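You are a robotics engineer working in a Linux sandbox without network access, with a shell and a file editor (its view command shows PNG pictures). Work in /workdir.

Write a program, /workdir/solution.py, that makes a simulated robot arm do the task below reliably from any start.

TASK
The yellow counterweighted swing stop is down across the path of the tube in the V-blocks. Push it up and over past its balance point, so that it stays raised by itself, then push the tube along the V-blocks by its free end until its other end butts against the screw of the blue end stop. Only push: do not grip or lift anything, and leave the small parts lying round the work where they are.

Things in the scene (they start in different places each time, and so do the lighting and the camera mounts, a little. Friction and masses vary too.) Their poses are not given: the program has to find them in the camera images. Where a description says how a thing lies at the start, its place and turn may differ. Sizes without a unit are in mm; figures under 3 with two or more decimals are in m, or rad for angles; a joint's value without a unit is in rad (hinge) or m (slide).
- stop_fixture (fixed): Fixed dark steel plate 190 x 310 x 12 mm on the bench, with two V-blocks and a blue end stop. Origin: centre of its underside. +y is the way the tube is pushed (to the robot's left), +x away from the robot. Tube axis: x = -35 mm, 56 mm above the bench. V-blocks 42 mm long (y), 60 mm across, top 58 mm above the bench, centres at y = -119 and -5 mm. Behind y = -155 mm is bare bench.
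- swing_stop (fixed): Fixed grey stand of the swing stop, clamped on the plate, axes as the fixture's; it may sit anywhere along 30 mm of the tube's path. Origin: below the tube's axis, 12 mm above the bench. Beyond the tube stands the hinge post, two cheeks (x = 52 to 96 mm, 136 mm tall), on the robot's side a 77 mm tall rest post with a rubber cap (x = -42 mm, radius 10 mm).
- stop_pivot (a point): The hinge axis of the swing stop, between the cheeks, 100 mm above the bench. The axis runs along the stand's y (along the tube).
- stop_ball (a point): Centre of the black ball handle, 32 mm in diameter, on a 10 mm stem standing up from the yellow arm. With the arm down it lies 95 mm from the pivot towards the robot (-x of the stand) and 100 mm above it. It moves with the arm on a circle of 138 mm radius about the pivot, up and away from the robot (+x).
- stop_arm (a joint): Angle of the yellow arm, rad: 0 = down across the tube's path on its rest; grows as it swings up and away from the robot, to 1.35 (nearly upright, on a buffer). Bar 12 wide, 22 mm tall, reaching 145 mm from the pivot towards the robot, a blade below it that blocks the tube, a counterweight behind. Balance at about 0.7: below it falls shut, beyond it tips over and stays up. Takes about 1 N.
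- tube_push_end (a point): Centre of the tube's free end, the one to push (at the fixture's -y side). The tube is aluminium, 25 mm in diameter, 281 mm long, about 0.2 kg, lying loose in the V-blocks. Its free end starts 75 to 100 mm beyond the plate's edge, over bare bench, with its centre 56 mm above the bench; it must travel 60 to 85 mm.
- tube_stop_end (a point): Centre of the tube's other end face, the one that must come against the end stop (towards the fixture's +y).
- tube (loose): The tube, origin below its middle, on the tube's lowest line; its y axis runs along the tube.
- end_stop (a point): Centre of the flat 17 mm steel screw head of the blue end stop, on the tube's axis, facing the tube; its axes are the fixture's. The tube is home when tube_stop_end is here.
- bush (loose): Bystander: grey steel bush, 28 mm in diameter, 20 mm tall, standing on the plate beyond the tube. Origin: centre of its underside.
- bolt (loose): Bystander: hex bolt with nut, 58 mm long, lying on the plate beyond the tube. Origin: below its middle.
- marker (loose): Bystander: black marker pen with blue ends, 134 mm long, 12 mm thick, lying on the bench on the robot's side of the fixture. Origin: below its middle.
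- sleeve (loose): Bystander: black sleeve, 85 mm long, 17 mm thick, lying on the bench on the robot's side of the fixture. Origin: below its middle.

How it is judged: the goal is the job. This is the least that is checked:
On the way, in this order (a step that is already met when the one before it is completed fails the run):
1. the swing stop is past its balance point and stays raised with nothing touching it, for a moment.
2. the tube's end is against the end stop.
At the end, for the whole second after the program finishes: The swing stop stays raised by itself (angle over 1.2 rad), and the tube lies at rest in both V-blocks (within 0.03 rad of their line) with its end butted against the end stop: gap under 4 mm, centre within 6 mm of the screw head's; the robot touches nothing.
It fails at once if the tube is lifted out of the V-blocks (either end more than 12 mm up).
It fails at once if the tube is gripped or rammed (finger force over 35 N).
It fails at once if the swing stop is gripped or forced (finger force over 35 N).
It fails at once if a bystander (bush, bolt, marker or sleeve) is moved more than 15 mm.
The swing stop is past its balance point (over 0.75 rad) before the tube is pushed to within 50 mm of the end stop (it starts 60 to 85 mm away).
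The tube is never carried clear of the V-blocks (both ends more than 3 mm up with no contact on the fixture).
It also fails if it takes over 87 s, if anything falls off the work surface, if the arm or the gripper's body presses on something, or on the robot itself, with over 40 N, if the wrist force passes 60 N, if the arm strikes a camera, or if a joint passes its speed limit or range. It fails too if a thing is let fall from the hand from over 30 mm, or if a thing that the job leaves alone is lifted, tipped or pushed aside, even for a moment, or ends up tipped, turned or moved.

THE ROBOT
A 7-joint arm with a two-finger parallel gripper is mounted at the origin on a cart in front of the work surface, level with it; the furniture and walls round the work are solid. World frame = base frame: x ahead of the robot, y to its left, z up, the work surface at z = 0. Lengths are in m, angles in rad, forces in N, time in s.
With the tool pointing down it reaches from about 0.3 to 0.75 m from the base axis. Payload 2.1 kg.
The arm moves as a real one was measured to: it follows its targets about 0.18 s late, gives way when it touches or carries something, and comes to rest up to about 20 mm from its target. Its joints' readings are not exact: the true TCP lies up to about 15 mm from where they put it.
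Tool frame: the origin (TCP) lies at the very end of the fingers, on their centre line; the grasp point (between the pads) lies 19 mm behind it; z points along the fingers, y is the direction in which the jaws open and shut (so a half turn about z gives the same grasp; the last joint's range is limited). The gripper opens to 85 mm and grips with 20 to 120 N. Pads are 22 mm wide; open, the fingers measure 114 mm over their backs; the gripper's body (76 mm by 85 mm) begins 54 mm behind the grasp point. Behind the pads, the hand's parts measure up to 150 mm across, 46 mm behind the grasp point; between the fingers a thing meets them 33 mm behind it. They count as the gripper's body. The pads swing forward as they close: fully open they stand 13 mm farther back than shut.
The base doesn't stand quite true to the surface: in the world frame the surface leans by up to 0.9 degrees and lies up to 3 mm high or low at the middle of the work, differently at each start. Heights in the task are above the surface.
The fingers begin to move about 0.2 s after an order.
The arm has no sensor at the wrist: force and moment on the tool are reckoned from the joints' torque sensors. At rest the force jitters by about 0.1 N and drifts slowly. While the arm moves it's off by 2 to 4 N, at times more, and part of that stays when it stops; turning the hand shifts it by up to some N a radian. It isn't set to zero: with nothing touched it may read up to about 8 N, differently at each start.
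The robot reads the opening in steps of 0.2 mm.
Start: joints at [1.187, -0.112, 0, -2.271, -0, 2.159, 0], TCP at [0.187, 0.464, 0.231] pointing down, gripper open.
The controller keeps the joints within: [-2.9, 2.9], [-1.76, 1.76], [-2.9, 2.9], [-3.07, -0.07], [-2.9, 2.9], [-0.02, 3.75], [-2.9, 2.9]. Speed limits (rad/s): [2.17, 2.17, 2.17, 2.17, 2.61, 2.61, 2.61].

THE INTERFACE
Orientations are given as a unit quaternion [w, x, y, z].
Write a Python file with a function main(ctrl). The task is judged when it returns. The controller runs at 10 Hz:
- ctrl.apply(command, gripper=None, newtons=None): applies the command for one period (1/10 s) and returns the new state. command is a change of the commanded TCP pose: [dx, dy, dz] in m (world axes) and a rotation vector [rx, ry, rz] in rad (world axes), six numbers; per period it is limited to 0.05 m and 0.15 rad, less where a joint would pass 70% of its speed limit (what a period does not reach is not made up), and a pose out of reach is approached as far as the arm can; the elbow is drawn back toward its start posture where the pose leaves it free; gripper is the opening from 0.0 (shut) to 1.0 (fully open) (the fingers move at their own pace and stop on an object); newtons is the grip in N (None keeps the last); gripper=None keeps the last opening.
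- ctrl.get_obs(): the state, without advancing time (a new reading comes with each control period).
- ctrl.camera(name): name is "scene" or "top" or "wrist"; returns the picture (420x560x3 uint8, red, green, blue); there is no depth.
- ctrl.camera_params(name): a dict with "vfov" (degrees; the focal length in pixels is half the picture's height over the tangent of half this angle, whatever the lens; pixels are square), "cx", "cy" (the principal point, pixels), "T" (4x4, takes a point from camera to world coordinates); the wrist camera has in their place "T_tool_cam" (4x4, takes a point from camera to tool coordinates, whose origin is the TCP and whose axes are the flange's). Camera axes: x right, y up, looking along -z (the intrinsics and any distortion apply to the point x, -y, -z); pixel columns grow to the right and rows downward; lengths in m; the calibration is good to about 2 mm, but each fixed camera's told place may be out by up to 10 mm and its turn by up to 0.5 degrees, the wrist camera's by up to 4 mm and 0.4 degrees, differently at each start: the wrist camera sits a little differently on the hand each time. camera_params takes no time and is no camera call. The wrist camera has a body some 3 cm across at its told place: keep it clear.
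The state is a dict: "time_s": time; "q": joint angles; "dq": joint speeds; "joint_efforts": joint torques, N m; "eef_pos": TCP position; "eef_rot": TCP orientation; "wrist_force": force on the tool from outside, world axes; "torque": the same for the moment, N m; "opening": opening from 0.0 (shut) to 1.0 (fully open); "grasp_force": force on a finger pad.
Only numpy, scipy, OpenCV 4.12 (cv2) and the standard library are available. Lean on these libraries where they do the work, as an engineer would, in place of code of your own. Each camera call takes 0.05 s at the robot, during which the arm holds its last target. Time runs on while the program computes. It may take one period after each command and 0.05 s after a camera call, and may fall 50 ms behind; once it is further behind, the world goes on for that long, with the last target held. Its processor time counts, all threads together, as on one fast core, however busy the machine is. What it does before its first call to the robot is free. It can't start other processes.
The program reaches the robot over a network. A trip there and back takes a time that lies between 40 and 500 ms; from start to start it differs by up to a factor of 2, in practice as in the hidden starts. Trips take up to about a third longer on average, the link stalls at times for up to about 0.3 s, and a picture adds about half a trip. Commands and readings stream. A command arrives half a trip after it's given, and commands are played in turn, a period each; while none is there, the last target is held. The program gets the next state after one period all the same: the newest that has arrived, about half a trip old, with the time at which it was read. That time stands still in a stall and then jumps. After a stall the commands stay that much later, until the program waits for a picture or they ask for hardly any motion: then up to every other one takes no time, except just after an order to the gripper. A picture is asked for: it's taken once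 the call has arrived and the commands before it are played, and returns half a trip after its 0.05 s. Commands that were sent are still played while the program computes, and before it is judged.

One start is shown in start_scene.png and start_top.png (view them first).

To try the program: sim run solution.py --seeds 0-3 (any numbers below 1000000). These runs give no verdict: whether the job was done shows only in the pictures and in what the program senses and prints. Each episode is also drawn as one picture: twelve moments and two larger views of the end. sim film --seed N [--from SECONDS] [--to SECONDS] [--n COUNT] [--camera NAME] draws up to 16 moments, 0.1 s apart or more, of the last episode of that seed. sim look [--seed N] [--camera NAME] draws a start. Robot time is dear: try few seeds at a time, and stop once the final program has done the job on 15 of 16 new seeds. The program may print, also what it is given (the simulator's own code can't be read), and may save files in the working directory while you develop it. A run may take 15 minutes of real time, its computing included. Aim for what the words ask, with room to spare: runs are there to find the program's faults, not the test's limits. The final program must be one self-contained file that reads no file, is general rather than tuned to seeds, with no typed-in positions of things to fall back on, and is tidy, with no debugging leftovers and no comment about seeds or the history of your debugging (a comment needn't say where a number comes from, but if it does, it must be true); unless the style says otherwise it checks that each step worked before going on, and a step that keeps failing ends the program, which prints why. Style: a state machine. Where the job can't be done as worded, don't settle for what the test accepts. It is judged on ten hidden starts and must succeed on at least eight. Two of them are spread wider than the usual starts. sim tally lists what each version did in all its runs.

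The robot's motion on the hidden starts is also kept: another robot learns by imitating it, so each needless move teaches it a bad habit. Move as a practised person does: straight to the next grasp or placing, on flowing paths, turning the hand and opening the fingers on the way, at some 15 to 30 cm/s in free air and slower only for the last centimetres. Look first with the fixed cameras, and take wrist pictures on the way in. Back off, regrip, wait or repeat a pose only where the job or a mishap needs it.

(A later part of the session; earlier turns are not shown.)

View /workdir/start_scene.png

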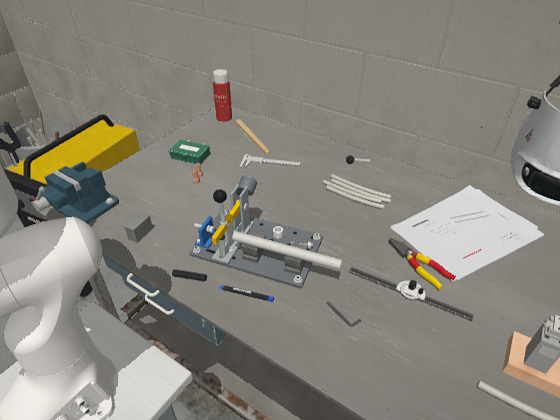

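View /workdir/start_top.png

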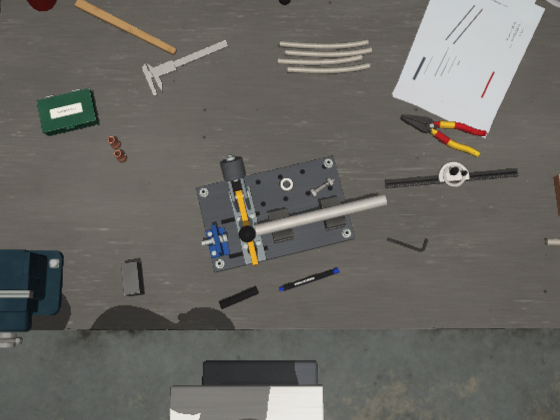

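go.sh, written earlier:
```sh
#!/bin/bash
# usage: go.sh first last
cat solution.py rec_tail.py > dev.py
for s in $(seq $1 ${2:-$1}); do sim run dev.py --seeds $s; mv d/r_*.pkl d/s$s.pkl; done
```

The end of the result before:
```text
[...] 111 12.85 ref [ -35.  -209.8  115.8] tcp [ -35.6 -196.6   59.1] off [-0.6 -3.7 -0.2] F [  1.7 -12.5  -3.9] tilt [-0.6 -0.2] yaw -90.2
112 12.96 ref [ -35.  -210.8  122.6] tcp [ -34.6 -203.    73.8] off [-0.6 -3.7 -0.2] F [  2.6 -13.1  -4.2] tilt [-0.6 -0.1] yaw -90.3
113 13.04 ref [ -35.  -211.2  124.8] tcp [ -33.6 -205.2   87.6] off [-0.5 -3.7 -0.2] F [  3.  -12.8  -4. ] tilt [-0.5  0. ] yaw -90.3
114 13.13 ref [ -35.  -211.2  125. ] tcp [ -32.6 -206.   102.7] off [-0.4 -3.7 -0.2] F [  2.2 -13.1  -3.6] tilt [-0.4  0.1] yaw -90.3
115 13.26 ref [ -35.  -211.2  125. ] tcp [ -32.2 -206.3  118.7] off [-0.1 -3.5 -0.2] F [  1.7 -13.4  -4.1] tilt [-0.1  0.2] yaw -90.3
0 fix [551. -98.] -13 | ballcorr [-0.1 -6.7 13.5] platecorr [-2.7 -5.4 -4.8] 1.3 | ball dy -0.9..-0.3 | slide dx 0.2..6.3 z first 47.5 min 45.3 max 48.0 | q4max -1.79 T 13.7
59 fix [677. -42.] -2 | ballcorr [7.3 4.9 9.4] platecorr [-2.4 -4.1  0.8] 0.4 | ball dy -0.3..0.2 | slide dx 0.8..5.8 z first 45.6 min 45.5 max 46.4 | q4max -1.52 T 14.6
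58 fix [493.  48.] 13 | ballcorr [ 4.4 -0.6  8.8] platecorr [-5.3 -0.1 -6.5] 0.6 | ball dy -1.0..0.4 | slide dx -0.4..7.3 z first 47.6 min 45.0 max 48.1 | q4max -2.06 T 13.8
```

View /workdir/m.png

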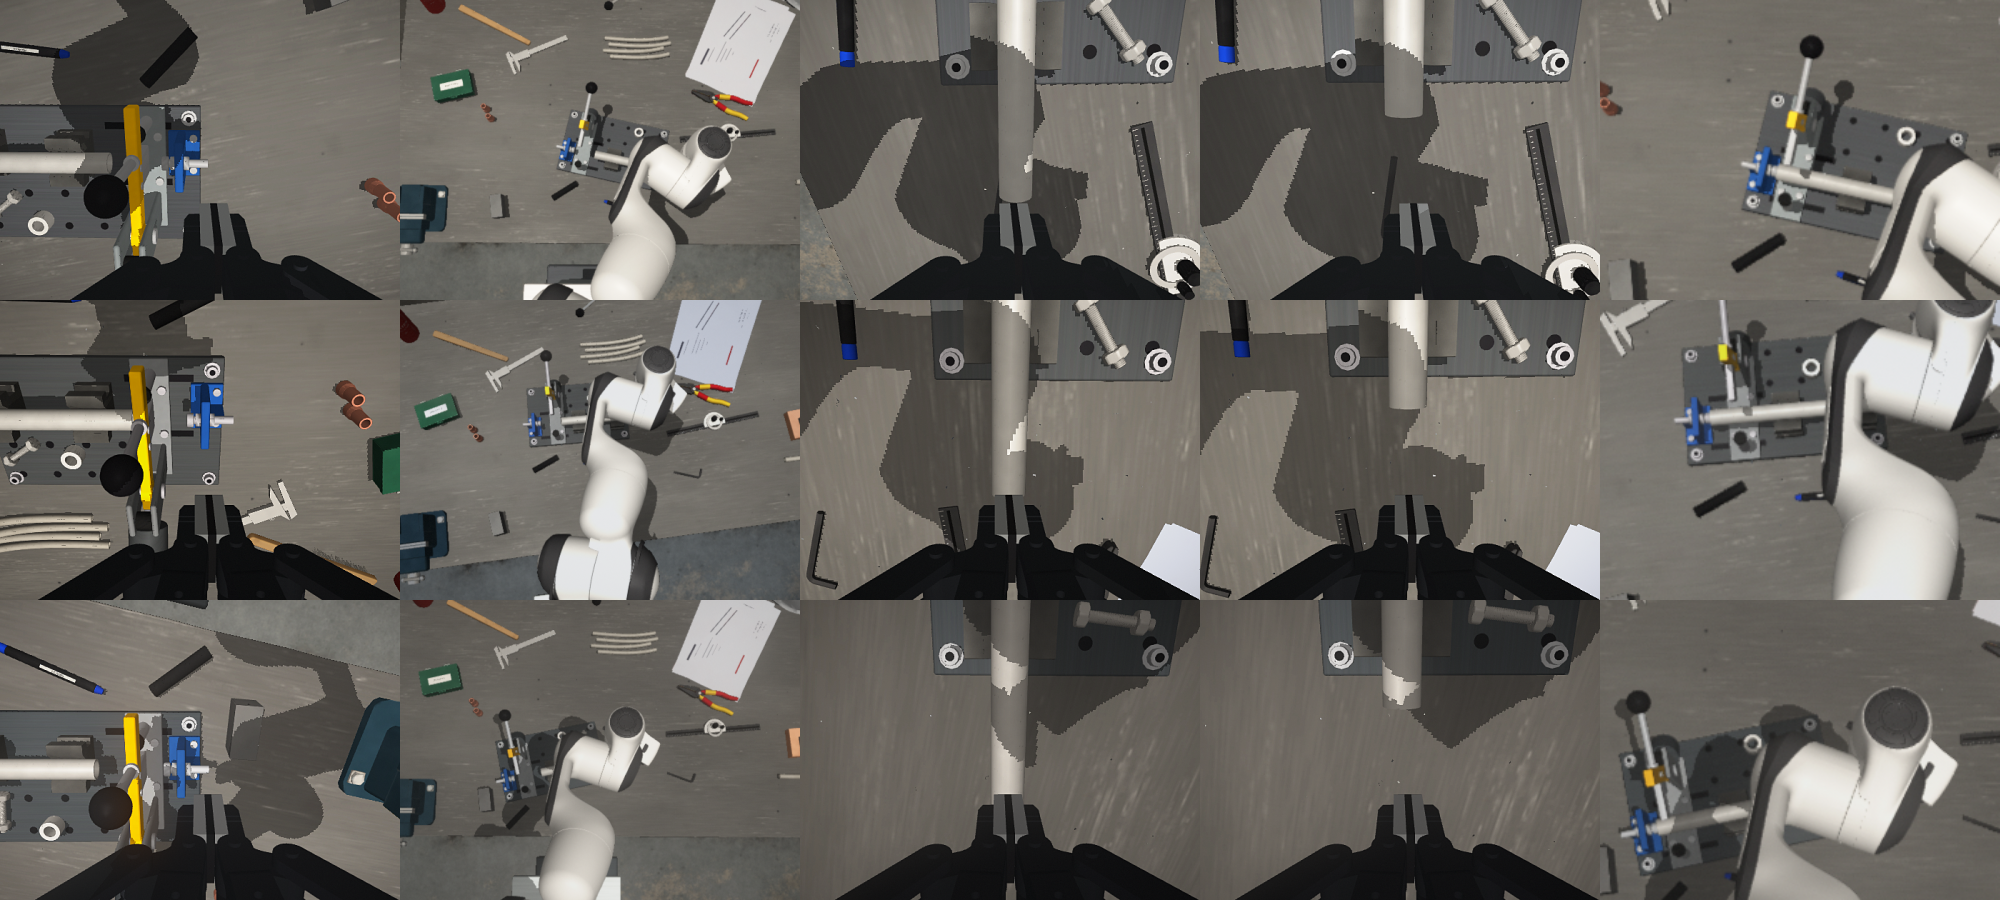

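```bash
cd /workdir; cat > an3.py <<'E'
import pickle,sys,numpy as np,cv2
from solution import *
np.set_printoptions(precision=0,suppress=True,linewidth=220)
for s in sys.argv[1:]:
    log,pics=pickle.load(open(f'd/s{s}.pkl','rb'));F=Frame(*log[-1][4:6]);k=pics[3]['k']
    P=np.array([F.local(l[1]['eef_pos']) for l in log])*1e3;A=np.array([F.local(l[2][:3]-l[3]) for l in log])*1e3
    r=np.arange(k+4,k+34);print(s);print(' y ',P[r,1]);print(' z ',P[r,2]);print(' rawx',P[r,0]-A[r-4,0]);print(' rawz',P[r,2]-A[r-4,2])
    k=pics[1]['k'];print(' offs at A',log[k-1][3]*1e3,log[k+5][3]*1e3,log[k+14][3]*1e3,log[k+24][3]*1e3)
Ts=pickle.load(open('looks/T.pkl','rb'));p=pics[0]['p'];H=[]
for s in range(80):
    im=cv2.imread(f'looks/top_{s}.png')[:,:,::-1].copy();v=View(im,p,Ts[s]);f,sy,ey=survey(v)
    h=v.read(cv2.cvtColor(im,cv2.COLOR_RGB2HSV),f.grid(np.r_[span(-.1,-.085,.002),span(-.02,.02,.002)],np.array([sy]),.105))[:,0]
    H.append(np.r_[np.percentile(h,25,axis=0),np.percentile(h,75,axis=0),100*bar_profile(v,f,np.array([sy]))])
print(np.min(H,0),np.max(H,0))
E
python3 an3.py 0 59 58
```

```text
0
 y  [-204. -208. -221. -239. -258. -268. -274. -276. -273. -267. -262. -255. -249. -241. -236. -230. -224. -219. -214. -207. -200. -195. -189. -184. -179. -177. -177. -177. -177. -177.]
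 z  [139. 138. 132. 119. 101.  86.  69.  51.  44.  42.  42.  44.  46.  48.  48.  48.  48.  48.  47.  47.  46.  46.  46.  45.  45.  45.  45.  45.  45.  45.]
 rawx [-8. -9. -7. -6. -7. -7. -9. -8. -7. -4. -2. -1. -1. -1. -0.  1.  1.  1.  1.  0.  0.  0. -0. -0. -0. -1. -0. -0. -0. -0.]
 rawz [ -7.  -8.  -9. -11. -15. -12. -13. -16. -13. -10.  -8.  -6.  -4.  -3.  -2.  -3.  -3.  -2.  -2.  -2.  -2.  -2.  -2.  -2.  -2.  -2.  -1.  -1.  -1.  -1.]
 offs at A [ 0. -1. -1.] [ 3. -2. -4.] [ 2. -3. -4.] [ 0. -3. -1.]
59
 y  [-205. -206. -213. -223. -241. -259. -268. -276. -276. -270. -265. -257. -250. -245. -240. -236. -229. -223. -217. -211. -205. -200. -193. -190. -183. -180. -180. -180. -180. -180.]
 z  [136. 135. 132. 126. 113.  96.  82.  60.  49.  41.  40.  41.  44.  46.  46.  46.  46.  46.  46.  46.  46.  46.  46.  46.  45.  46.  46.  46.  46.  46.]
 rawx [-5. -4. -3. -3. -5. -7. -7. -8. -7. -5. -2. -0.  0. -0.  0.  1.  2.  3.  2.  2.  2.  2.  2.  2.  2.  2.  2.  2.  2.  2.]
 rawz [-6. -6. -4.  1.  3.  2.  5. -3. -5. -9. -9. -8. -5. -4. -3. -4. -4. -4. -3. -3. -2. -2. -3. -3. -3. -2. -2. -2. -2. -1.]
 offs at A [-1. -1. -1.] [ 0. -1. -5.] [ 1. -3. -5.] [-1. -2. -1.]
58
 y  [-209. -212. -221. -230. -252. -267. -282. -289. -290. -289. -283. -279. -273. -265. -260. -253. -247. -242. -235. -229. -223. -218. -212. -205. -199. -194. -188. -183. -182. -182.]
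 z  [140. 140. 139. 134. 121. 107.  88.  68.  53.  48.  42.  42.  44.  47.  48.  48.  48.  48.  48.  48.  47.  46.  46.  45.  45.  45.  45.  45.  45.  45.]
 rawx [-9. -8. -6. -5. -6. -6. -7. -8. -7. -7. -4. -2. -1. -0.  0.  1.  2.  2.  2.  2.  1.  1.  1.  0.  0.  0. -0. -0. -0. -0.]
 rawz [-7. -8. -5.  1.  1.  4.  2. -2. -6. -4. -8. -8. -6. -4. -3. -3. -3. -3. -2. -2. -1. -1. -2. -2. -2. -2. -2. -2. -2. -1.]
 offs at A [ 1.  1. -1.] [-2. -1. -4.] [-1.  0. -1.] [-1. -0. -1.]
[ 19. 186. 156.  22. 187. 210.  54.] [ 31. 211. 253.  31. 217. 254.  83.]
```

```bash
cd /workdir; python3 - <<'E'
s=open('solution.py').read()
def rep(a,b):
    global s
    assert s.count(a)==1,(s.count(a),a); s=s.replace(a,b)
def between(a,b,new):
    global s
    i=s.index(a);j=s.index(b,i);s=s[:i]+new+s[j:]
rep("from collections import Counter, deque","from collections import Counter")
rep("from scipy.ndimage import maximum_filter, maximum_filter1d, uniform_filter, uniform_filter1d\nfrom scipy.optimize import least_squares\n",
    "from scipy import ndimage\nfrom scipy.optimize import least_squares\nfrom scipy.signal import fftconvolve\n")
rep("(16, 165, 60), (36, 255, 255)","(16, 155, 50), (38, 255, 255)")
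between("def ball_place","# ------",'''def on_swing_arm(place, stop_y, angle):
    """The fixture coordinates of a place (x, z from the pivot, arm down) on the arm at this angle."""
    (x, z), c, s = place, np.cos(angle), np.sin(angle)
    return np.array([PIVOT_X + c * x + s * z, stop_y, PIVOT_Z - s * x + c * z])


''')
rep("BALL_FROM_PIVOT, BALL_RADIUS = (-0.095, 0.100), 0.016\n","BALL, BALL_RADIUS = (-0.095, 0.100), 0.016\nBAR_END = [(x, 0) for x in np.linspace(-0.14, -0.115, 9)]\n")
s=s.replace("ball_place(","on_swing_arm(BALL, ")
rep('''def peak(scores):''','''def square(half, cell):
    """The points of a square grid about the origin, as an (n, n, 2) array."""
    offsets = span(-half, half, cell)
    return np.stack(np.meshgrid(offsets, offsets, indexing="ij"), axis=-1)


def peak(scores):''')
between("    def edges(","def search_tube",'''    def edges(self, points, across, reach):
        """Near each point, where the brightness changes most along `across`; unclear ones are left out."""
        steps = np.linspace(-reach, reach, 41)
        profile = self.read(self.grey, points[:, None] + steps[:, None] * across[..., None, :])
        change = ndimage.uniform_filter1d(np.gradient(profile, axis=1), 3, axis=1)
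        change = np.abs(change) / profile.mean(axis=1)[:, None]
        best = change.argmax(axis=1)
        weight = change.clip(1e-9) * (np.abs(np.arange(len(steps)) - best[:, None]) <= 3)
        found = points + across * (weight @ steps / weight.sum(axis=1))[:, None]
        return found[(weight.sum(axis=1) > 0.06) & (best > 0) & (best < len(steps) - 1)]


def screw_scores(view, fixture, screw, reach, cell):
    """How well a bright screw head with a dark socket fits, over a square about its expected place."""
    size = 0.014
    radius = np.linalg.norm(square(size, cell), axis=-1)
    socket, head, plate = (((inner <= radius) & (radius < outer)).astype(np.float32)
                           for inner, outer in ((0, 0.0035), (0.0042, 0.0085), (0.0115, size)))
    kernel = head / head.sum() - 0.4 * socket / socket.sum() - 0.6 * plate / plate.sum()
    light = view.read(view.light, fixture.at(*screw) + square(reach + size, cell) @ fixture.axes.T[:2])
    return cv2.matchTemplate(light, kernel, cv2.TM_CCORR)


def outline_scores(view, guess, reach, cell):
    """How much of a ball's outline shows, whatever its contrast, over a square facing the camera."""
    size = BALL_RADIUS + 0.002
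    light = view.read(view.light, guess + square(reach + size, cell) @ view.facing(guess))
    slope = ndimage.gaussian_filter(light, 1, order=(1, 0)) + 1j * ndimage.gaussian_filter(light, 1, order=(0, 1))
    grain = slope ** 2 / (np.abs(slope) ** 2 + 0.04 ** 2)       # squaring forgets which side is brighter
    spoke = square(size, cell) @ (1, 1j)
    ring = np.abs(np.abs(spoke) - BALL_RADIUS) < 0.0012
    return fftconvolve(grain, ring * np.exp(-2j * np.angle(spoke)) / ring.sum(), mode="valid").real


''')
rep("-s * across, reach)","across, reach)")
between("def bar_profile","def survey",'''def shows_bar(view, fixture, stop_y, angle, reach):
    """Whether the yellow arm's outer end shows within `reach` of where it lies at this angle."""
    points = fixture.at(*np.transpose([on_swing_arm(place, stop_y, angle) for place in BAR_END]))
    shifts = square(reach, 0.002).reshape(-1, 1, 2) @ view.facing(points[0])
    return view.read(view.yellow, points + shifts).mean(axis=1).max() > 0.6


''')
between("    scores = np.mean([view.match","    along =",'''    scores = np.mean([screw_scores(view, fixture, screw, reach, cell) for screw in SCREWS], axis=0)
''')
rep("bar = bar_profile(view, fixture, ys)","bar = view.read(view.yellow, fixture.grid(span(-0.10, -0.01, 0.002), ys, PIVOT_Z)).mean(axis=0)")
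between("    reach, cell, plane = 0.045","    turn = np.linspace(0, 2",'''    reach, cell = 0.045, 0.001
    centre = guess + square(reach, cell)[peak(outline_scores(view, guess, reach, cell))] @ view.facing(guess)
''')
rep("for window in (0.005, 0.0025):","for window in (0.003, 0.002):")
rep('''        fit = least_squares(lambda c: (np.linalg.norm(np.cross(rays, c - view.eye), axis=1) - BALL_RADIUS) / 0.0003,
                            centre, loss="cauchy", x_scale=0.001)
''','''        fit = least_squares(misfit, centre, args=(rays,), loss="cauchy", x_scale=0.001)
''')
rep('''    reach, cell = 0.045, 0.001
''','''    def misfit(centre, rays):
        return (np.linalg.norm(np.cross(rays, centre - view.eye), axis=1) - BALL_RADIUS) / 0.0003

    reach, cell = 0.045, 0.001
''')
rep('''    screws, plane = SCREWS[:2], guess.axes.T[:2]
    maps = [view.match_rings(guess.at(*screw), plane, SCREW_PATTERN, reach, cell) for screw in screws]
''','''    screws = SCREWS[:2]
    maps = [screw_scores(view, guess, screw, reach, cell) for screw in screws]
''')
rep("shifts @ plane - view.eye","shifts @ guess.axes.T[:2] - view.eye")
import re
s=re.sub(r"(?<![\w.])(maximum_filter1d|maximum_filter|uniform_filter1d|uniform_filter)\(",r"ndimage.\1(",s)
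rep('''    DELAY = 5       # periods from a command to the reading that shows it

''','')
rep("Streams smooth paths to the robot and keeps the hand on them.","Streams smooth paths to the robot.")
between("        self.aims = deque","        self.drag","")
rep("        self.aims.extend([self.aims[-1]] * self.DELAY)\n","")
between("    def learn_offset","    def path",'''    def step(self, pose):
        command = pose + self.friction_lead(pose - self.pose)
        turn = (hand_rotation(command) * hand_rotation(self.command).inv()).as_rotvec()
        self.obs = self.ctrl.apply(np.r_[command[:3] - self.command[:3], turn], gripper=0.0, newtons=20)
        self.pose, self.command = pose, command

''')
rep('''    def follow(self, legs, pressing=None):
        for pose in self.path(legs):
            self.step(pose, pressing)
''','''    def follow(self, legs):
        for pose in self.path(legs):
            self.step(pose)
''')
rep('''    def survey(self):
        found = survey(''','''    def plate_lookout(self):
        return self.tube_pose(TUBE_HOME_Y - 0.042, 0.135)

    def change_view(self):
        """Move up and aside, so that the next wrist picture is a different one."""
        self.arm.follow([(self.arm.pose + np.r_[self.fixture.axes @ (0, 0.015, 0.02), 0, 0, 0], NEAR)])
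        self.arm.settle()

    def survey(self):
        found = locate_work(''')
rep("def survey(view):","def locate_work(view):")
rep('''        if centre is None:
''','''        if centre is None:
            self.change_view()
''')
rep("(self.tube_pose(TUBE_HOME_Y - 0.042, 0.14), FAST)","(self.plate_lookout(), FAST)")
between("    def check_stop","def main",'''    def check_stop(self):
        # The top camera placed the fixture, so only the scene camera needs room for the mounts' errors.
        for camera, reach in (("top", 0.012), ("scene", 0.03)):
            view = self.arm.look(camera)
            if shows_bar(view, self.seen_fixture, self.stop_y, 0, reach):
                raise StepFailed("the swing stop is still down", State.GO_TO_BALL)
            if shows_bar(view, self.seen_fixture, self.stop_y, RAISED_ANGLE, reach):
                return State.SIGHT_PLATE
        raise StepFailed("neither fixed camera shows the swing stop raised", State.CHECK_STOP)

    def sight_plate(self):
        self.fixture = self.look_at_plate(State.SIGHT_PLATE)[1]
        return State.PUSH_TUBE

    def push_tube(self):
        """Slide the tube level along its axis until the end stop pushes back, then draw clear."""
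        arm, axis, height = self.arm, self.fixture.axes[:, 1], TUBE_Z - 0.010
        touch, home = self.end_y - PAD_HALF_WIDTH, TUBE_HOME_Y - PAD_HALF_WIDTH
        forces, seated = [], False
        # The run-up lets the hand level out first: dragged down, the overhanging tube would tip.
        for pose in arm.path([(self.tube_pose(touch - 0.028, 0.09), FAST),
                              (self.tube_pose(touch - 0.036, height), NEAR),
                              (self.tube_pose(home - 0.004, height), SLIDE),
                              (self.tube_pose(home + 0.03, height), CREEP)]):
            arm.step(pose)
            _, y, z = self.fixture.local(arm.obs["eef_pos"])
            if z < TUBE_Z + 0.005:
                forces.append(-arm.obs["wrist_force"] @ axis)
                resistance = np.mean(forces[-2:]) - np.median(forces)
                seated = y > home - 0.012 and resistance > SEATED_FORCE
                if seated or resistance > BLOCKED_FORCE:
                    break
        arm.follow([(self.tube_pose(y - 0.024, height), NEAR),
                    (self.tube_pose(y - 0.028, 0.09), NEAR),
                    (self.plate_lookout(), NEAR)])
        arm.settle()
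        if not seated:
            raise StepFailed("the fingers did not feel the tube meet the end stop", State.CHECK_STOP)
        return State.CHECK_TUBE

    def check_tube(self):
        view, fixture = self.look_at_plate(State.CHECK_TUBE)
        gap = -find_tube_end(view, fixture.shifted(TUBE_X, TUBE_HOME_Y, TUBE_Z), 0.01)
        if gap > MAX_GAP:
            raise StepFailed(f"the tube is {gap * 1000:.1f} mm short of the end stop", State.PUSH_TUBE)
        print(f"The swing stop is raised and the tube is home (gap seen: {gap * 1000:.1f} mm).")
        return State.DONE


''')
rep('''    def survey(self):''','''    def look_at_plate(self, state):
        view = self.arm.look("wrist")
        fixture = locate_plate(view, self.fixture)
        if fixture is None:
            self.change_view()
            raise StepFailed("the wrist camera does not show the plate's screws", state)
        return view, fixture

    def survey(self):''')
rep("        self.seated = False\n","")
rep('''    print("Done: the swing stop is raised and the tube is against the end stop.")\n''','')
open('solution.py','w').write(s)
E
sed -i 's/ball_place(/on_swing_arm(BALL,/' summ.py
cat > stress.py <<'E'
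import pickle,sys,time,numpy as np,cv2
from solution import *
np.set_printoptions(precision=1,suppress=True,linewidth=200)
rng=np.random.default_rng(0)
def V(p):
    a=Arm.__new__(Arm);a.obs=p['obs'];return View(p['im'],p['p'],a.tool_pose()@p['p']['T_tool_cam'] if p['name']=='wrist' else p['p']['T'])
for s in sys.argv[1:]:
    log,pics=pickle.load(open(f'd/s{s}.pkl','rb'))
    p=pics[1];v=V(p);g=Frame(*p['fix']).at(*on_swing_arm(BALL,p['stop_y'],0));t=time.process_time();c=locate_ball(v,g);t=time.process_time()-t
    m=outline_scores(v,g,.045,.001);i=peak(m);top=m[i];m[max(i[0]-6,0):i[0]+7,max(i[1]-6,0):i[1]+7]=0
    E=[locate_ball(v,c+rng.uniform(-1,1,3)*(.028,.028,.02)) for _ in range(25)];ok=[e for e in E if e is not None]
    out=f'{s} ball {top:.2f}/{m.max():.2f} t{t:.3f} fail {25-len(ok)} err {1e3*np.abs(np.array(ok)-c).max():.1f}'
    for p in (pics[3],pics[-3]):
        v=V(p);G=locate_plate(v,Frame(*p['fix']));e=(TUBE_X,TUBE_HOME_Y,TUBE_Z)
        sc=[screw_scores(v,G,k,.003,.0005).max() for k in SCREWS[:2]]
        E=[locate_plate(v,Frame(G.origin+rng.uniform(-1,1,3)*(.014,.014,.012),G.yaw+rng.uniform(-.025,.025))) for _ in range(20)];ok=[F.at(*e) for F in E if F]
        out+=f' | plate {sc[0]:.2f} {sc[1]:.2f} fail {20-len(ok)} err {1e3*np.abs(np.array(ok)-G.at(*e)).max():.1f}'
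    out+=' gap %.1f'%(-1e3*find_tube_end(v,G.shifted(*e),.01))
    S=Frame(*pics[-1]['seen']);sy=pics[-1]['stop_y']
    out+=' | down/up '+' '.join(''.join(str(int(shows_bar(V(p),S,sy,a,r))) for a in (0,1.35)) for p,r in ((pics[0],.012),(pics[2],.012),(pics[-1],.03)))
    print(out)
E
python3 stress.py 0 58 59
cat > t_top.py <<'E'
import pickle,glob,numpy as np,cv2
from solution import *
np.set_printoptions(precision=3,suppress=True)
p=pickle.load(open(sorted(glob.glob('d/p0*'))[0],'rb'))['top_p'];Ts=pickle.load(open('looks/T.pkl','rb'));rng=np.random.default_rng(1);R=[];E=[]
for s in range(80):
    im=cv2.imread(f'looks/top_{s}.png')[:,:,::-1].copy();v=View(im,p,Ts[s]);f,sy,ey=locate_work(v)
    R.append([sy,ey,np.mean([screw_scores(v,f,k,.004,.001) for k in SCREWS],0).max(),shows_bar(v,f,sy,0,.012)])
    # the same picture with the world turned and shifted, a mount error, and changed exposure
    W=np.eye(4);a=rng.uniform(-.35,.35);W[:3,:3]=Rotation.from_euler('z',a).as_matrix();W[:3,3]=rng.uniform(-.006,.006,3)
    T=Ts[s].copy();T[:3,:3]=T[:3,:3]@Rotation.from_rotvec(rng.uniform(-.005,.005,3)).as_matrix()
    im2=(im*rng.uniform(.55,1.3)*rng.uniform(.9,1.1,3)).clip(0,255).astype('uint8');r=locate_work(View(im2,p,W@T))
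    if r is None: print('fail',s);continue
    E.append([np.degrees(r[0].yaw-a-f.yaw),(r[1]-sy)*1e3,(r[2]-ey)*1e3])
print(np.min(R,0),np.max(R,0),np.abs(E).max(0))
E
python3 t_top.py
```

```text
0 ball 0.92/0.32 t0.014 fail 0 err 0.1 | plate 0.96 0.89 fail 0 err 0.9 | plate 0.95 0.85 fail 0 err 0.6 gap 1.0 | down/up 11 01 01
58 ball 0.86/0.32 t0.010 fail 0 err 0.1 | plate 0.87 0.69 fail 0 err 1.3 | plate 0.86 0.75 fail 0 err 1.1 gap 0.5 | down/up 11 01 01
59 ball 0.93/0.31 t0.010 fail 1 err 0.1 | plate 1.04 0.80 fail 0 err 0.8 | plate 1.04 0.77 fail 0 err 0.9 gap -0.5 | down/up 11 01 01
[ 0.06  -0.259  0.337  1.   ] [ 0.091 -0.231  0.699  1.   ] [0.41  1.476 2.   ]
```

```bash
cd /workdir; for s in 11 20 60 79; do ./go.sh $s | grep -v -e drawn -e '1 run' -e printed; done; python3 stress.py 11 20 60 79; python3 summ.py 11 20 60 79
```

View /workdir/m.png

```text
seed 11: stopped at 0.76 s: the program stopped with an error, or used up its computing time (0.76 s, 0.22 s of it while the program computed)
  peaks (forces smoothed over 0.04 s; joint_speed as a share of its limit): {'wrist_N': 0.04, 'joint_speed': 0.0}
    Traceback (most recent call last):
      File "/workdir/dev.py", line 531, in main
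        _main(r); r.camera('top'); r.camera('scene')
        ~~~~~^^^
      File "/workdir/dev.py", line 504, in main
        state = getattr(job, state.name.lower())()
      File "/workdir/dev.py", line 420, in go_to_ball
        self.arm.follow(legs)
        ~~~~~~~~~~~~~~~^^^^^^
      File "/workdir/dev.py", line 335, in follow
        self.step(pose)
        ~~~~~~~~~^^^^^^
      File "/workdir/dev.py", line 317, in step
        self.obs = self.ctrl.apply(np.r_[command[:3] - self.command[:3], turn], gripper=0.0, newtons=20)
                   ~~~~~~~~~~~~~~~^^^^^^^^^^^^^^^^^^^^^^^^^^^^^^^^^^^^^^^^^^^^^^^^^^^^^^^^^^^^^^^^^^^^^^
      File "/workdir/dev.py", line 517, in apply
        o=s.c.apply(cmd, **k); j=_J[0]; s.log.append((np.array(cmd),o,j.arm.pose.copy(),j.arm.offset.copy(),j.fixture.origin.copy(),j.fixture.yaw)); return o
                                                                                        ^^^^^^^^^^^^
    AttributeError: 'Arm' object has no attribute 'offset'
seed 20: stopped at 0.89 s: the program stopped with an error, or used up its computing time (0.89 s, 0.17 s of it while the program computed)
  peaks (forces smoothed over 0.04 s; joint_speed as a share of its limit): {'wrist_N': 0.05, 'joint_speed': 0.0}
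    Traceback (most recent call last):
      File "/workdir/dev.py", line 531, in main
        _main(r); r.camera('top'); r.camera('scene')
        ~~~~~^^^
      File "/workdir/dev.py", line 504, in main
        state = getattr(job, state.name.lower())()
      File "/workdir/dev.py", line 420, in go_to_ball
        self.arm.follow(legs)
        ~~~~~~~~~~~~~~~^^^^^^
      File "/workdir/dev.py", line 335, in follow
        self.step(pose)
        ~~~~~~~~~^^^^^^
      File "/workdir/dev.py", line 317, in step
        self.obs = self.ctrl.apply(np.r_[command[:3] - self.command[:3], turn], gripper=0.0, newtons=20)
                   ~~~~~~~~~~~~~~~^^^^^^^^^^^^^^^^^^^^^^^^^^^^^^^^^^^^^^^^^^^^^^^^^^^^^^^^^^^^^^^^^^^^^^
      File "/workdir/dev.py", line 517, in apply
        o=s.c.apply(cmd, **k); j=_J[0]; s.log.append((np.array(cmd),o,j.arm.pose.copy(),j.arm.offset.copy(),j.fixture.origin.copy(),j.fixture.yaw)); return o
                                                                                        ^^^^^^^^^^^^
    AttributeError: 'Arm' object has no attribute 'offset'
seed 60: stopped at 0.92 s: the program stopped with an error, or used up its computing time (0.92 s, 0.23 s of it while the program computed)
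  peaks (forces smoothed over 0.04 s; joint_speed as a share of its limit): {'wrist_N': 0.03, 'joint_speed': 0.0}
    Traceback (most recent call last):
      File "/workdir/dev.py", line 531, in main
        _main(r); r.camera('top'); r.camera('scene')
        ~~~~~^^^
      File "/workdir/dev.py", line 504, in main
        state = getattr(job, state.name.lower())()
      File "/workdir/dev.py", line 420, in go_to_ball
        self.arm.follow(legs)
        ~~~~~~~~~~~~~~~^^^^^^
      File "/workdir/dev.py", line 335, in follow
        self.step(pose)
        ~~~~~~~~~^^^^^^
      File "/workdir/dev.py", line 317, in step
        self.obs = self.ctrl.apply(np.r_[command[:3] - self.command[:3], turn], gripper=0.0, newtons=20)
                   ~~~~~~~~~~~~~~~^^^^^^^^^^^^^^^^^^^^^^^^^^^^^^^^^^^^^^^^^^^^^^^^^^^^^^^^^^^^^^^^^^^^^^
      File "/workdir/dev.py", line 517, in apply
        o=s.c.apply(cmd, **k); j=_J[0]; s.log.append((np.array(cmd),o,j.arm.pose.copy(),j.arm.offset.copy(),j.fixture.origin.copy(),j.fixture.yaw)); return o
                                                                                        ^^^^^^^^^^^^
    AttributeError: 'Arm' object has no attribute 'offset'
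seed 79: stopped at 0.70 s: the program stopped with an error, or used up its computing time (0.7 s, 0.22 s of it while the program computed)
  peaks (forces smoothed over 0.04 s; joint_speed as a share of its limit): {'wrist_N': 0.05, 'joint_speed': 0.0}
    Traceback (most recent call last):
      File "/workdir/dev.py", line 531, in main
        _main(r); r.camera('top'); r.camera('scene')
        ~~~~~^^^
      File "/workdir/dev.py", line 504, in main
        state = getattr(job, state.name.lower())()
      File "/workdir/dev.py", line 420, in go_to_ball
        self.arm.follow(legs)
        ~~~~~~~~~~~~~~~^^^^^^
      File "/workdir/dev.py", line 335, in follow
        self.step(pose)
        ~~~~~~~~~^^^^^^
      File "/workdir/dev.py", line 317, in step
        self.obs = self.ctrl.apply(np.r_[command[:3] - self.command[:3], turn], gripper=0.0, newtons=20)
                   ~~~~~~~~~~~~~~~^^^^^^^^^^^^^^^^^^^^^^^^^^^^^^^^^^^^^^^^^^^^^^^^^^^^^^^^^^^^^^^^^^^^^^
      File "/workdir/dev.py", line 517, in apply
        o=s.c.apply(cmd, **k); j=_J[0]; s.log.append((np.array(cmd),o,j.arm.pose.copy(),j.arm.offset.copy(),j.fixture.origin.copy(),j.fixture.yaw)); return o
                                                                                        ^^^^^^^^^^^^
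    AttributeError: 'Arm' object has no attribute 'offset'
Traceback (most recent call last):
  File "/workdir/stress.py", line 9, in <module>
    p=pics[1];v=V(p);g=Frame(*p['fix']).at(*on_swing_arm(BALL,p['stop_y'],0));t=time.process_time();c=locate_ball(v,g);t=time.process_time()-t
      ~~~~^^^
IndexError: list index out of range
Traceback (most recent call last):
  File "/workdir/summ.py", line 7, in <module>
    F=Frame(*log[-1][4:6]);P=np.array([F.local(l[1]['eef_pos']) for l in log])*1e3;ey=pics[-1]['end_y']*1e3;sy=pics[-1]['stop_y']
             ~~~^^^^
IndexError: list index out of range
```

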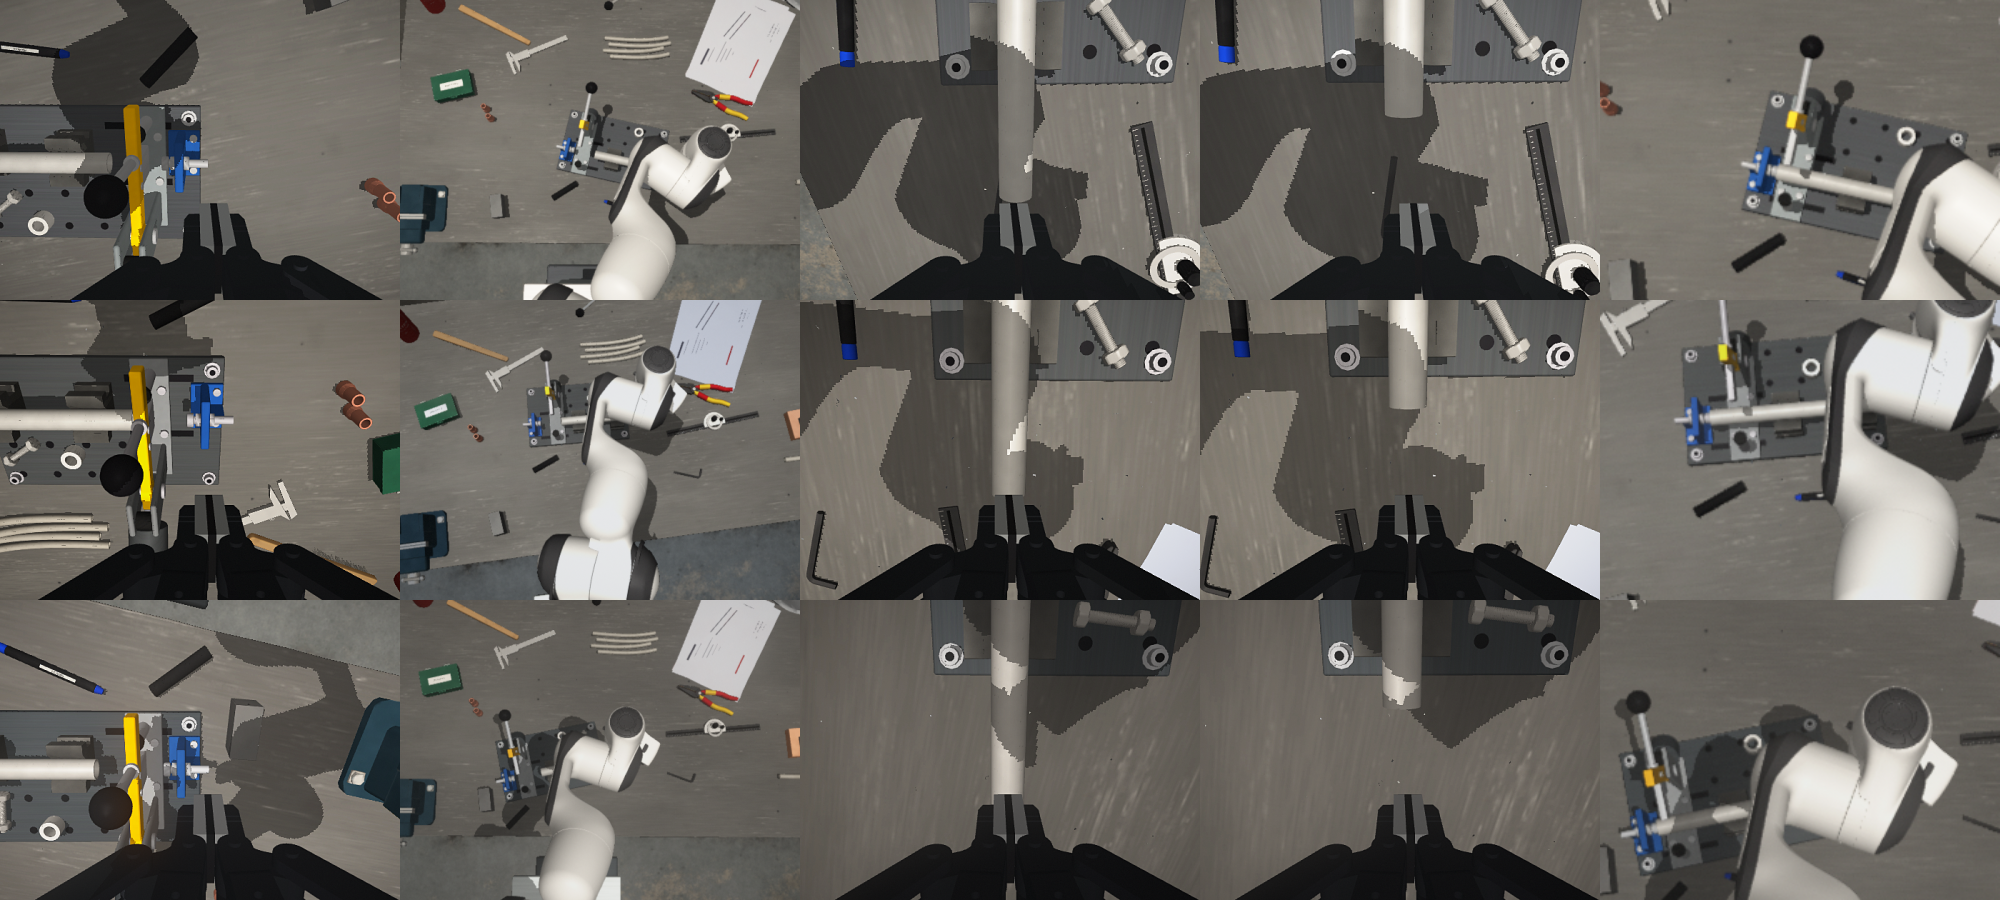

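```bash
cd /workdir; sed -i 's/j.arm.offset.copy()/np.zeros(3)/' rec_tail.py; for s in 11 20 60 79; do ./go.sh $s | grep -v -e drawn -e '1 run' -e printed | tee o.txt; grep -q Traceback o.txt && break; done; python3 stress.py 11 20 60 79; python3 summ.py 11 20 60 79
```

View /workdir/m.png

```text
seed 11: ran (16.44 s, 0.22 s of it while the program computed)
  peaks (forces smoothed over 0.04 s; joint_speed as a share of its limit): {'wrist_N': 10.21, 'joint_speed': 0.29}
    The swing stop is raised and the tube is home (gap seen: -0.0 mm).
seed 20: ran (17.83 s, 0.17 s of it while the program computed)
  peaks (forces smoothed over 0.04 s; joint_speed as a share of its limit): {'wrist_N': 10.62, 'joint_speed': 0.31}
    The swing stop is raised and the tube is home (gap seen: -0.5 mm).
seed 60: ran (17.48 s, 0.11 s of it while the program computed)
  peaks (forces smoothed over 0.04 s; joint_speed as a share of its limit): {'wrist_N': 11.46, 'joint_speed': 0.3}
    The swing stop is raised and the tube is home (gap seen: -0.0 mm).
seed 79: ran (16.5 s, 0.22 s of it while the program computed)
  peaks (forces smoothed over 0.04 s; joint_speed as a share of its limit): {'wrist_N': 8.72, 'joint_speed': 0.32}
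    The swing stop is raised and the tube is home (gap seen: -0.0 mm).
11 ball 0.74/0.37 t0.014 fail 1 err 0.1 | plate 1.10 1.01 fail 0 err 0.6 | plate 1.08 1.02 fail 0 err 1.0 gap -0.0 | down/up 11 01 01
20 ball 0.85/0.32 t0.007 fail 0 err 0.1 | plate 0.98 0.93 fail 0 err 0.7 | plate 0.96 0.95 fail 0 err 0.9 gap -0.5 | down/up 11 01 01
60 ball 0.90/0.35 t0.008 fail 0 err 0.1 | plate 0.98 0.84 fail 0 err 0.7 | plate 0.95 0.88 fail 0 err 0.6 gap -0.0 | down/up 11 01 01
79 ball 0.92/0.34 t0.007 fail 0 err 0.1 | plate 1.06 0.91 fail 0 err 0.8 | plate 0.88 0.86 fail 0 err 1.2 gap -0.0 | down/up 11 01 01
11 fix [464. -86.] -12 | ballcorr [21.3 -3.6  0.8] platecorr [-5.5 -7.1  2.3] 0.4 | ball dy -1.6..-0.6 | slide dx -2.3..-1.2 z first 43.7 min 43.7 max 44.8 | q4max -2.07 T 14.1
20 fix [511. -57.] 2 | ballcorr [6.9 3.9 7.2] platecorr [-2.4 -2.7  2.3] 0.4 | ball dy -0.3..0.3 | slide dx -1.4..0.2 z first 43.6 min 43.0 max 45.1 | q4max -1.99 T 15.0
60 fix [551.  59.] 14 | ballcorr [-8.6  0.4  5.2] platecorr [ 4.9 -1.4  2.3] 0.4 | ball dy -1.4..-0.5 | slide dx -0.8..0.6 z first 43.4 min 43.1 max 44.9 | q4max -1.90 T 14.8
79 fix [662. -44.] -12 | ballcorr [ 14.2 -10.5   8.7] platecorr [-4.7 -7.2 -1.6] 0.2 | ball dy -3.2..-1.9 | slide dx -1.3..-0.1 z first 42.6 min 42.6 max 43.6 | q4max -1.59 T 14.3
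```

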